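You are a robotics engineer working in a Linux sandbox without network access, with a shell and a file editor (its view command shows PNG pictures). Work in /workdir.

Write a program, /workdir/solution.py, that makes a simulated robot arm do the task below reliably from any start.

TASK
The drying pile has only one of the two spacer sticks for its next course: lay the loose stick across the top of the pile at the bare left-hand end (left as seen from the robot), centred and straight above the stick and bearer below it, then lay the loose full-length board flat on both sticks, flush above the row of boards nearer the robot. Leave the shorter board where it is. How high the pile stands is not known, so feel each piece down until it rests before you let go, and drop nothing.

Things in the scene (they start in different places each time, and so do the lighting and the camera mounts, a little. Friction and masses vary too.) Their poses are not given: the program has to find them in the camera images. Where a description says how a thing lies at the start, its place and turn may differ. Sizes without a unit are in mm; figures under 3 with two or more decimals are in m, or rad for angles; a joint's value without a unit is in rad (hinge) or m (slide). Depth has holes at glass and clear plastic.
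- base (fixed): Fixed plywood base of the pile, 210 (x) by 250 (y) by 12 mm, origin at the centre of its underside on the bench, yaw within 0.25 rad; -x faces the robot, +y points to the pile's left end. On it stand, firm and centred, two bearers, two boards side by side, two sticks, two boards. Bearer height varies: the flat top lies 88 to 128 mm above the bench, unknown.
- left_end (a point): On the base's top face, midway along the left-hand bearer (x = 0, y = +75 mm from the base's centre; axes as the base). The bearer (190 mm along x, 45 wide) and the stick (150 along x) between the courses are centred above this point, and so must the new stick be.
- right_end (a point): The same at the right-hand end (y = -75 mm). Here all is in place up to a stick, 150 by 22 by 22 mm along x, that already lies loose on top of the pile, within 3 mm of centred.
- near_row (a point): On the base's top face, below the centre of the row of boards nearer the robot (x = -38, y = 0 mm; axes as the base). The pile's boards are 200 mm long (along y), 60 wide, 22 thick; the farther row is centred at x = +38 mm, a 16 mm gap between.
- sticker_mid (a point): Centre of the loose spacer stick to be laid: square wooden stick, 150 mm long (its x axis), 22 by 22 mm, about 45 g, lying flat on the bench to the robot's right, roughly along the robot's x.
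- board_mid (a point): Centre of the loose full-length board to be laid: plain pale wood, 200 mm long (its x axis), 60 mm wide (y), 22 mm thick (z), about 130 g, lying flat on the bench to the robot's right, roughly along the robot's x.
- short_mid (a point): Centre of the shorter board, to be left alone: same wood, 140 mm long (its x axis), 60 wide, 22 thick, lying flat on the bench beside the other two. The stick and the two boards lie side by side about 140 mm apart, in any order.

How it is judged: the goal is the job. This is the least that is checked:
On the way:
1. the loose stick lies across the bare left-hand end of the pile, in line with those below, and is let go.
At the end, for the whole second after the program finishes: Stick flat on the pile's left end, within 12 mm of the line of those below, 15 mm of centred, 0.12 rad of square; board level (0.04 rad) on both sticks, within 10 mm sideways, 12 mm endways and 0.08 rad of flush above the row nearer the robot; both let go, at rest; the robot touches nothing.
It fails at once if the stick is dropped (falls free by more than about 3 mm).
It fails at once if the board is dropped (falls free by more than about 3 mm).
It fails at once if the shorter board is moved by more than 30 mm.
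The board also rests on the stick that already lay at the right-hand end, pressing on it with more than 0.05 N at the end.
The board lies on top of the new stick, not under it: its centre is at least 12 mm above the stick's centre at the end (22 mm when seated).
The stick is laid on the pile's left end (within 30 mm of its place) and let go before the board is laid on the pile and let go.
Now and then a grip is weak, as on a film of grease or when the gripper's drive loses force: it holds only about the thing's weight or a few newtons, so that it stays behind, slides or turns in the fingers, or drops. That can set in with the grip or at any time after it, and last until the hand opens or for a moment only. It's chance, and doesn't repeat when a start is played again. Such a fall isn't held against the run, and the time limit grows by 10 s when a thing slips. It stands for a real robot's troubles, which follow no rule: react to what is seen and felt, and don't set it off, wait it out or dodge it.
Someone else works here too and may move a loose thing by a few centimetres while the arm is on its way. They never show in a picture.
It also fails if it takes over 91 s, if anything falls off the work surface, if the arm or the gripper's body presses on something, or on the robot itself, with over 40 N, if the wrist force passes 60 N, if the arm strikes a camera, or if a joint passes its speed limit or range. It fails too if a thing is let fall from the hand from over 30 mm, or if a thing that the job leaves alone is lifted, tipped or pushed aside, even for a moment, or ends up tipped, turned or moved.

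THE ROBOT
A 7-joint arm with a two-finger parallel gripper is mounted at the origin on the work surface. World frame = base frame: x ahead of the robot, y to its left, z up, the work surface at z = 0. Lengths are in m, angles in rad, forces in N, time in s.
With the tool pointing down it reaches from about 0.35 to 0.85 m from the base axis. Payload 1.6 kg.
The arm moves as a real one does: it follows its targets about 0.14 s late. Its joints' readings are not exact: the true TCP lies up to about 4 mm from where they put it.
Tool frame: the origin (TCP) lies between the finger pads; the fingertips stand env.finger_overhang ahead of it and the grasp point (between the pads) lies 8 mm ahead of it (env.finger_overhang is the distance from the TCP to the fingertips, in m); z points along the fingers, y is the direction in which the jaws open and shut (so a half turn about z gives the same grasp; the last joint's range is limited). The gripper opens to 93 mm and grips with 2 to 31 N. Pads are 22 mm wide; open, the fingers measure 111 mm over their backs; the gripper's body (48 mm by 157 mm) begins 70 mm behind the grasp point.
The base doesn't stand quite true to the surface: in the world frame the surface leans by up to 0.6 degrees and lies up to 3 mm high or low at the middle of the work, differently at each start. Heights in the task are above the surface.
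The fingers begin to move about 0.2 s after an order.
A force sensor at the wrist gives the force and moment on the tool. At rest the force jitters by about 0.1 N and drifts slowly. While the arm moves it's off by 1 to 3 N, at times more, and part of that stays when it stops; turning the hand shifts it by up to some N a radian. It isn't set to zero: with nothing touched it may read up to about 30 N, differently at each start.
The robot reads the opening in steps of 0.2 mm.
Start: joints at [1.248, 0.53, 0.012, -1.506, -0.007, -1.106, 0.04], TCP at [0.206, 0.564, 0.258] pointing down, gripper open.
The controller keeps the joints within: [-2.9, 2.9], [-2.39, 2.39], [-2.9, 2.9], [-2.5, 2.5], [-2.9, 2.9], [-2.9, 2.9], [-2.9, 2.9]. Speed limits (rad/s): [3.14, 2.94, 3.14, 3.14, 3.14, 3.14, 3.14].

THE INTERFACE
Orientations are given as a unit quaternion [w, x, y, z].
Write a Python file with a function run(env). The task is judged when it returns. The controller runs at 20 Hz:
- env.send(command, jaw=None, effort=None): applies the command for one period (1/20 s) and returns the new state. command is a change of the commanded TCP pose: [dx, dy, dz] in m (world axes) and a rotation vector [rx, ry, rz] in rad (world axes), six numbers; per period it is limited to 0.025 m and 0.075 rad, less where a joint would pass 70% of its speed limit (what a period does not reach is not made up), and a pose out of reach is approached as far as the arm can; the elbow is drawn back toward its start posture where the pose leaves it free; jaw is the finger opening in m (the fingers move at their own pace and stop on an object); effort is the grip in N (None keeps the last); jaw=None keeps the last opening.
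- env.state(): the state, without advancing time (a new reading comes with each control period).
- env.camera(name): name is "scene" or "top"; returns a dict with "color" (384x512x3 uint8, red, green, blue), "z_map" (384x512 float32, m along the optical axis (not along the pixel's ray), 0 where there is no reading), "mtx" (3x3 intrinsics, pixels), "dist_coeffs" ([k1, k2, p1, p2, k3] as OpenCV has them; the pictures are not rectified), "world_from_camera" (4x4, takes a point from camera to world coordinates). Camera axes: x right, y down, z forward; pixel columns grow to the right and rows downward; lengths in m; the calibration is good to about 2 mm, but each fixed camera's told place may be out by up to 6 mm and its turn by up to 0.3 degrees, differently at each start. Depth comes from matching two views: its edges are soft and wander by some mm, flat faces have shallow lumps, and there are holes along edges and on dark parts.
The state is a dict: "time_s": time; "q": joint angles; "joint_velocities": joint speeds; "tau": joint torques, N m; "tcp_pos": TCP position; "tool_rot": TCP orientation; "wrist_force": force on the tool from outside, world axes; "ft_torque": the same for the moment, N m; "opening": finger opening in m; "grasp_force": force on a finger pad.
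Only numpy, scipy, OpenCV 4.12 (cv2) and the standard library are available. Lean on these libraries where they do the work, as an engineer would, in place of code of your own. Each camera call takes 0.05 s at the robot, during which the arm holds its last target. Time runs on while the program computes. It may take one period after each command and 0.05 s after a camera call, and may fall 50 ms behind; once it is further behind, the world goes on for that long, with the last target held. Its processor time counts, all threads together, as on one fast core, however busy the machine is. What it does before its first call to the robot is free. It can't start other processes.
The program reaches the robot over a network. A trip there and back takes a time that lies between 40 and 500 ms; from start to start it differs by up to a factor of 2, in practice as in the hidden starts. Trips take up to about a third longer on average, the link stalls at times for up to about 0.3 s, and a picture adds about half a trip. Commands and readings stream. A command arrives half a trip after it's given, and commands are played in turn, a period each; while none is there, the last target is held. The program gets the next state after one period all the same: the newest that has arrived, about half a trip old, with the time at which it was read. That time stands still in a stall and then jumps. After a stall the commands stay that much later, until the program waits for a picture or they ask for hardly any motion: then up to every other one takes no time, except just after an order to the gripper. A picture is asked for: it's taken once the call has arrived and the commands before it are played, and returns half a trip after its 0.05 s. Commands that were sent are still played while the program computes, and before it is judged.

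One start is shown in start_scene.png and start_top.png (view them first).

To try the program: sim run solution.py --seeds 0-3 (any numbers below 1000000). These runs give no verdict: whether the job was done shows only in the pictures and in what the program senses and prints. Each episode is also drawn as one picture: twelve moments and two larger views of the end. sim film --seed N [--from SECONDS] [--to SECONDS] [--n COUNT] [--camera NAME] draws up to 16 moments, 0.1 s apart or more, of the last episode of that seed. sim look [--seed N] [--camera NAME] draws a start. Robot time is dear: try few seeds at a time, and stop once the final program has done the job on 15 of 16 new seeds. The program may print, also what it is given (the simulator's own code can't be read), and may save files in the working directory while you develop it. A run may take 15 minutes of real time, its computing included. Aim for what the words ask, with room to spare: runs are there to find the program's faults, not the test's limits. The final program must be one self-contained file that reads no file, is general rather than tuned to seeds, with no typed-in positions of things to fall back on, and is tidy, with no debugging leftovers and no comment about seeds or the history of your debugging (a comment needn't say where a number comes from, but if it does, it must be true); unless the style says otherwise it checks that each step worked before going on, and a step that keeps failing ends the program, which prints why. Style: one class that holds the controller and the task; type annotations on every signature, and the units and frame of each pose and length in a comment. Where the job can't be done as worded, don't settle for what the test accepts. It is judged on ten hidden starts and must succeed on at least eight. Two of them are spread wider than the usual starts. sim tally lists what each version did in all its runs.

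View /workdir/start_scene.png

View /workdir/start_top.png

```bash
cd /workdir; ls -la; sim --help; sim run --help; nproc; python3 -V
```

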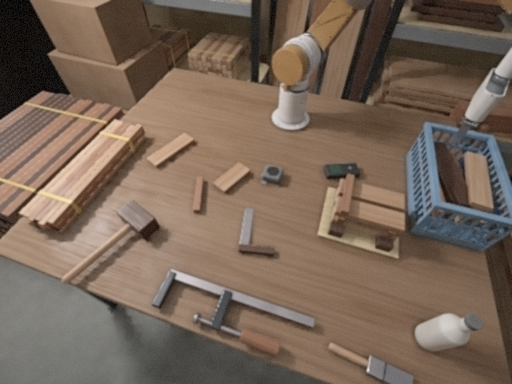

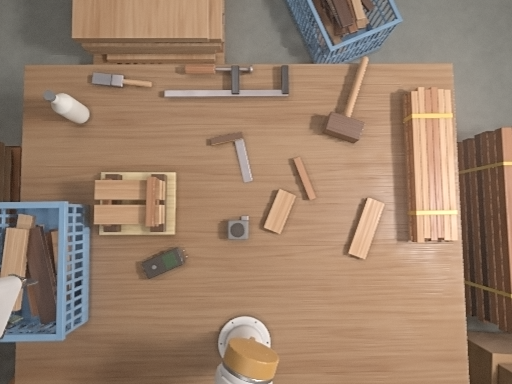

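```text
total 556
drwxr-xr-x  3 agent agent   4096 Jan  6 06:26 .
drwxr-xr-x 23 root  root    4096 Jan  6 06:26 ..
drwxr-xr-x  2 agent agent   4096 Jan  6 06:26 pics
-rw-r--r--  1 agent agent 297980 Jan  1  1970 start_scene.png
-rw-r--r--  1 agent agent 255928 Jan  1  1970 start_top.png
usage: sim [-h] {run,look,film,tally} ...

positional arguments:
  {run,look,film,tally}

options:
  -h, --help            show this help message and exit
usage: sim run [-h] [--seeds SEEDS] [--film] program

positional arguments:
  program

options:
  -h, --help     show this help message and exit
  --seeds SEEDS
  --film
4
Python 3.13.15
```

```bash
cd /workdir; sim look --help; sim film --help; mkdir -p data; cat > cap.py <<'E'
import numpy as np, pickle, time, os
def run(env):
    s=env.state(); print(s, env.finger_overhang, [a for a in dir(env) if not a.startswith('_')])
    d={'s':s}
    for n in ('top','scene'):
        d[n]=[]
        for i in range(3):
            d[n].append(env.camera(n)); print(env.state()['time_s'])
    print({k:v for k,v in d['top'][0].items() if k not in('color','z_map')})
    print({k:v for k,v in d['scene'][0].items() if k not in('color','z_map')})
    pickle.dump(d,open('/workdir/data/c%d.pkl'%time.time_ns(),'wb'))
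E
sim run cap.py --seeds 0-7 | head -150; ls data pics
```

```text
usage: sim look [-h] [--seed SEED] [--camera CAMERA]

options:
  -h, --help       show this help message and exit
  --seed SEED
  --camera CAMERA
usage: sim film [-h] [--seed SEED] [--from START] [--to STOP] [--n N]
                [--camera CAMERA]

options:
  -h, --help       show this help message and exit
  --seed SEED
  --from START
  --to STOP
  --n N
  --camera CAMERA
seed 0: ran (3.26 s)
  peaks (forces smoothed over 0.04 s; joint_speed as a share of its limit): {'wrist_N': 0.02, 'joint_speed': 0.0}
  printed:
    {'time_s': 0.0, 'q': array([ 1.24819837,  0.52991551,  0.01187718, -1.50616707, -0.00658036,
           -1.10612539,  0.04040536]), 'joint_velocities': array([-0.00083466, -0.00045375, -0.00068083,  0.00040819,  0.00040966,
            0.00083159,  0.00012642]), 'tau': array([-3.35479364e-02, -3.17443689e+01, -1.29661657e+00,  8.58084350e+00,
           -4.18296566e-01,  1.41612427e-05,  3.58452892e-03]), 'tcp_pos': array([0.20548489, 0.56344006, 0.25731783]), 'tool_rot': array([ 1.25661644e-04,  8.19363265e-01,  5.73274589e-01, -2.66003548e-04]), 'wrist_force': array([  5.42378581,  10.59320388, -17.75437663]), 'ft_torque': array([ 0.25840915, -0.32458802, -0.11592291]), 'grasp_force': 0.0, 'opening': 0.09317600000000001} 0.019 ['PlanningError', 'camera', 'finger_overhang', 'send', 'state']
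    0.2333
    0.5583
    0.8917
    1.2167
    1.5417
    1.8667
    {'mtx': array([[345.67235275,   0.        , 254.88393864],
           [  0.        , 345.67235275, 193.61317334],
           [  0.        ,   0.        ,   1.        ]]), 'dist_coeffs': array([0.00138626, 0.        , 0.        , 0.        , 0.        ]), 'world_from_camera': array([[-0.00735325, -0.99730275,  0.0730284 ,  0.42221969],
           [-0.99996712,  0.00758323,  0.00287234, -0.04274174],
           [-0.00341838, -0.07300488, -0.99732573,  1.18188172],
           [ 0.        ,  0.        ,  0.        ,  1.        ]])}
    {'mtx': array([[264.16870023,   0.        , 254.0258334 ],
           [  0.        , 264.16870023, 191.16409543],
           [  0.        ,   0.        ,   1.        ]]), 'dist_coeffs': array([-0.02016289,  0.        ,  0.        ,  0.        ,  0.        ]), 'world_from_camera': array([[-0.33891763,  0.75733891, -0.5581869 ,  1.00229971],
           [ 0.94073558,  0.28055857, -0.19053466,  0.15007602],
           [ 0.0123048 , -0.58968183, -0.80754191,  0.77659453],
           [ 0.        ,  0.        ,  0.        ,  1.        ]])}
seed 1: ran (3.53 s)
  peaks (forces smoothed over 0.04 s; joint_speed as a share of its limit): {'wrist_N': 0.03, 'joint_speed': 0.0}
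  printed:
    {'time_s': 0.0, 'q': array([ 1.2482086 ,  0.53068467,  0.01187504, -1.50617073, -0.00657517,
           -1.10612266,  0.04039857]), 'joint_velocities': array([-7.18214184e-04,  5.41699246e-06,  1.15370899e-03,  2.59247080e-05,
            2.12139040e-04,  1.80058438e-03,  1.86556128e-04]), 'tau': array([-2.60150125e-01, -2.93663314e+01, -1.34029684e+00,  8.62834975e+00,
           -4.25879388e-01,  1.50555449e-02,  3.56614432e-03]), 'tcp_pos': array([0.20547372, 0.56342656, 0.25685536]), 'tool_rot': array([ 3.53489634e-04,  8.19359437e-01,  5.73279737e-01, -5.76456620e-04]), 'wrist_force': array([ 1.62410761, -9.97853847, -4.57496106]), 'ft_torque': array([-0.11004176,  0.03244309, -0.12004033]), 'grasp_force': 0.0, 'opening': 0.09317600000000001} 0.019 ['PlanningError', 'camera', 'finger_overhang', 'send', 'state']
    0.2583
    0.6333
    1.0
    1.375
    1.7417
    2.1167
    {'mtx': array([[345.67235275,   0.        , 254.88393864],
           [  0.        , 345.67235275, 193.61317334],
           [  0.        ,   0.        ,   1.        ]]), 'dist_coeffs': array([0.00138626, 0.        , 0.        , 0.        , 0.        ]), 'world_from_camera': array([[-2.01522775e-02, -9.96996880e-01,  7.47737059e-02,
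             4.14455268e-01],
           [-9.99795546e-01,  2.02199184e-02,  1.47622009e-04,
            -2.49324180e-02],
           [-1.65909691e-03, -7.47554432e-02, -9.97200517e-01,
             1.20091881e+00],
           [ 0.00000000e+00,  0.00000000e+00,  0.00000000e+00,
             1.00000000e+00]])}
    {'mtx': array([[264.16870023,   0.        , 254.0258334 ],
           [  0.        , 264.16870023, 191.16409543],
           [  0.        ,   0.        ,   1.        ]]), 'dist_coeffs': array([-0.02016289,  0.        ,  0.        ,  0.        ,  0.        ]), 'world_from_camera': array([[-0.28513949,  0.75906524, -0.58524818,  1.01101507],
           [ 0.95845008,  0.23109377, -0.16723967,  0.13338245],
           [ 0.00830139, -0.60861781, -0.7934201 ,  0.73018464],
           [ 0.        ,  0.        ,  0.        ,  1.        ]])}
seed 2: ran (3.32 s)
  peaks (forces smoothed over 0.04 s; joint_speed as a share of its limit): {'wrist_N': 0.02, 'joint_speed': 0.0}
  printed:
    {'time_s': 0.0, 'q': array([ 1.24820437,  0.530692  ,  0.01187369, -1.50616525, -0.00658491,
           -1.10611162,  0.04040075]), 'joint_velocities': array([ 0.00041742,  0.00036672,  0.00054956,  0.00020252,  0.00044162,
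           -0.00102198,  0.00011863]), 'tau': array([ 2.35306431e-02, -2.96676915e+01, -1.29188611e+00,  8.56363791e+00,
           -4.14382811e-01, -4.26003625e-03, -6.48618465e-04]), 'tcp_pos': array([0.2054808 , 0.56342997, 0.25685329]), 'tool_rot': array([ 3.54408783e-04,  8.19360365e-01,  5.73278416e-01, -5.69987914e-04]), 'wrist_force': array([ -0.40401432,  -3.90132911, -15.20431857]), 'ft_torque': array([ 0.13397209,  0.20914306, -0.05803804]), 'grasp_force': 0.0, 'opening': 0.09317600000000001} 0.019 ['PlanningError', 'camera', 'finger_overhang', 'send', 'state']
    0.2417
    0.5833
    0.9167
    1.2583
    1.5917
    1.925
    {'mtx': array([[345.67235275,   0.        , 254.88393864],
           [  0.        , 345.67235275, 193.61317334],
           [  0.        ,   0.        ,   1.        ]]), 'dist_coeffs': array([0.00138626, 0.        , 0.        , 0.        , 0.        ]), 'world_from_camera': array([[ 0.01455445, -0.99666448,  0.08029997,  0.41381879],
           [-0.99971494, -0.01602493, -0.01769845, -0.01699767],
           [ 0.01892622, -0.08001949, -0.99661361,  1.20498761],
           [ 0.        ,  0.        ,  0.        ,  1.        ]])}
    {'mtx': array([[264.16870023,   0.        , 254.0258334 ],
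           [  0.        , 264.16870023, 191.16409543],
           [  0.        ,   0.        ,   1.        ]]), 'dist_coeffs': array([-0.02016289,  0.        ,  0.        ,  0.        ,  0.        ]), 'world_from_camera': array([[-0.34349306,  0.7531241 , -0.56108521,  1.02013146],
           [ 0.93912925,  0.27100299, -0.21117203,  0.15528277],
           [-0.00698298, -0.59946766, -0.80036852,  0.76038296],
           [ 0.        ,  0.        ,  0.        ,  1.        ]])}
seed 3: ran (3.29 s)
  peaks (forces smoothed over 0.04 s; joint_speed as a share of its limit): {'wrist_N': 0.02, 'joint_speed': 0.0}
  printed:
    {'time_s': 0.0, 'q': array([ 1.24819274,  0.53069055,  0.01186437, -1.50616568, -0.00658309,
           -1.10611715,  0.04040213]), 'joint_velocities': array([-3.78733327e-05,  5.30568656e-04, -3.44631117e-05, -1.06807938e-03,
           -1.60898396e-04,  7.34928091e-04, -1.50184100e-05]), 'tau': array([ 2.83224239e-01, -2.96294968e+01, -1.19103682e+00,  8.56704865e+00,
           -4.00013503e-01,  2.74490967e-04,  4.35198223e-03]), 'tcp_pos': array([0.2054908 , 0.56342374, 0.25685441]), 'tool_rot': array([ 3.57024464e-04,  8.19366633e-01,  5.73269455e-01, -5.70863093e-04]), 'wrist_force': array([ 4.96348489, -0.08961399,  0.32747256]), 'ft_torque': array([-0.00031808, -0.06693488, -0.03810656]), 'grasp_force': 0.0, 'opening': 0.09317600000000001} 0.019 ['PlanningError', 'camera', 'finger_overhang', 'send', 'state']
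    0.2417
    0.575
    0.9083
    1.2417
    1.575
    1.9
    {'mtx': array([[345.67235275,   0.        , 254.88393864],
           [  0.        , 345.67235275, 193.61317334],
           [  0.        ,   0.        ,   1.        ]]), 'dist_coeffs': array([0.00138626, 0.        , 0.        , 0.        , 0.        ]), 'world_from_camera': array([[ 0.02351108, -0.99802946,  0.05817589,  0.41700974],
           [-0.99965628, -0.02279448,  0.012951  , -0.02890206],
           [-0.01159939, -0.05846038, -0.99822234,  1.20343847],
           [ 0.        ,  0.        ,  0.        ,  1.        ]])}
    {'mtx': array([[264.16870023,   0.        , 254.0258334 ],
           [  0.        , 264.16870023, 191.16409543],
           [  0.        ,   0.        ,   1.        ]]), 'dist_coeffs': array([-0.02016289,  0.        ,  0.        ,  0.        ,  0.        ]), 'world_from_camera': array([[-0.32636524,  0.76466993, -0.55566682,  1.01313595],
           [ 0.94522407,  0.26022026, -0.19707074,  0.14292023],
           [-0.00609831, -0.5895467 , -0.80771127,  0.76334352],
           [ 0.        ,  0.        ,  0.        ,  1.        ]])}
seed 4: ran (3.63 s)
  peaks (forces smoothed over 0.04 s; joint_speed as a share of its limit): {'wrist_N': 0.02, 'joint_speed': 0.0}
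  printed:
    {'time_s': 0.0, 'q': array([ 1.24820729,  0.52991897,  0.01187487, -1.5056487 , -0.00657601,
           -1.10612557,  0.04039429]), 'joint_velocities': array([-0.00024192, -0.00053165, -0.00021502,  0.00057335,  0.00023985,
           -0.00059228,  0.00017219]), 'tau': array([-1.83232375e-01, -3.14964436e+01, -1.31505244e+00,  9.57517501e+00,
           -4.26350573e-01,  2.18776327e-02, -1.59783937e-03]), 'tcp_pos': array([0.20555307, 0.56366474, 0.2574941 ]), 'tool_rot': array([-3.07612366e-05,  8.19359581e-01,  5.73279925e-01, -6.16476434e-05]), 'wrist_force': array([-12.27400038,  -0.96320737,  -3.74912367]), 'ft_torque': array([ 0.01803762,  0.38100932, -0.13300388]), 'grasp_force': 0.0, 'opening': 0.09317600000000001} 0.019 ['PlanningError', 'camera', 'finger_overhang', 'send', 'state']
    0.2833
    0.6667
    1.05
    1.4417
    1.825
    2.2167
    {'mtx': array([[345.67235275,   0.        , 254.88393864],
           [  0.        , 345.67235275, 193.61317334],
           [  0.        ,   0.        ,   1.        ]]), 'dist_coeffs': array([0.00138626, 0.        , 0.        , 0.        , 0.        ]), 'world_from_camera': array([[ 0.01195712, -0.99666705,  0.08069584,  0.41265198],
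           [-0.99984034, -0.01084536,  0.01420144, -0.03656608],
           [-0.01327893, -0.08085276, -0.9966376 ,  1.20723376],
           [ 0.        ,  0.        ,  0.        ,  1.        ]])}
    {'mtx': array([[264.16870023,   0.        , 254.0258334 ],
           [  0.        , 264.16870023, 191.16409543],
           [  0.        ,   0.        ,   1.        ]]), 'dist_coeffs': array([-0.02016289,  0.        ,  0.        ,  0.        ,  0.        ]), 'world_from_camera': array([[-0.30974385,  0.74383314, -0.59225924,  1.02273089],
           [ 0.9508082 ,  0.23920334, -0.19683884,  0.17153591],
           [-0.00474487, -0.62409456, -0.78133441,  0.75925436],
           [ 0.        ,  0.        ,  0.        ,  1.        ]])}
seed 5: ran (3.78 s)
  peaks (forces smoothed over 0.04 s; joint_speed as a share of its limit): {'wrist_N': 0.02, 'joint_speed': 0.0}
  printed:
    {'time_s': 0.0, 'q': array([ 1.24820329,  0.52991512,  0.01187329, -1.50617258, -0.00657764,
           -1.10612058,  0.04039356]), 'joint_velocities': array([-3.49472134e-04, -8.93246996e-04,  9.99804434e-05,  1.97584920e-05,
            5.78251047e-04, -1.08420563e-03, -8.48020826e-04]), 'tau': array([-3.89033950e-02, -3.18313045e+01, -1.31319876e+00,  8.55884936e+00,
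           -4.20848364e-01, -5.67371602e-03,  5.21727382e-03]), 'tcp_pos': array([0.20548292, 0.56343918, 0.25731626]), 'tool_rot': array([ 1.25573160e-04,  8.19359772e-01,  5.73279580e-01, -2.66280538e-04]), 'wrist_force': array([  2.49424297, -12.4852578 ,  -2.41587728]), 'ft_torque': array([-0.74198411, -0.24689149,  0.51919087]), 'grasp_force': 0.0, 'opening': 0.09317600000000001} 0.019 ['PlanningError', 'camera', 'finger_overhang', 'send', 'state']
    0.3
    0.7083
    1.125
    1.5417
    1.9583
    2.3667
    {'mtx': array([[345.67235275,   0.        , 254.88393864],
           [  0.        , 345.67235275, 193.61317334],
           [  0.        ,   0.        ,   1.        ]]), 'dist_coeffs': array([0.00138626, 0.        , 0.        , 0.        , 0.        ]), 'world_from_camera': array([[-0.01619687, -0.99755185,  0.06802919,  0.41468311],
           [-0.99982831,  0.01554624, -0.01008251, -0.02398128],
           [ 0.00900023, -0.06818081, -0.99763238,  1.19060091],
           [ 0.        ,  0.        ,  0.        ,  1.        ]])}
    {'mtx': array([[264.16870023,   0.        , 254.0258334 ],
           [  0.        , 264.16870023, 191.16409543],
data:
c1799216820990457321.pkl
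c1799216821315732417.pkl
c1799216821679502847.pkl
c1799216821807985730.pkl
c1799216841565492810.pkl
c1799216842036386894.pkl
c1799216842869965887.pkl
c1799216843174783865.pkl

pics:
```

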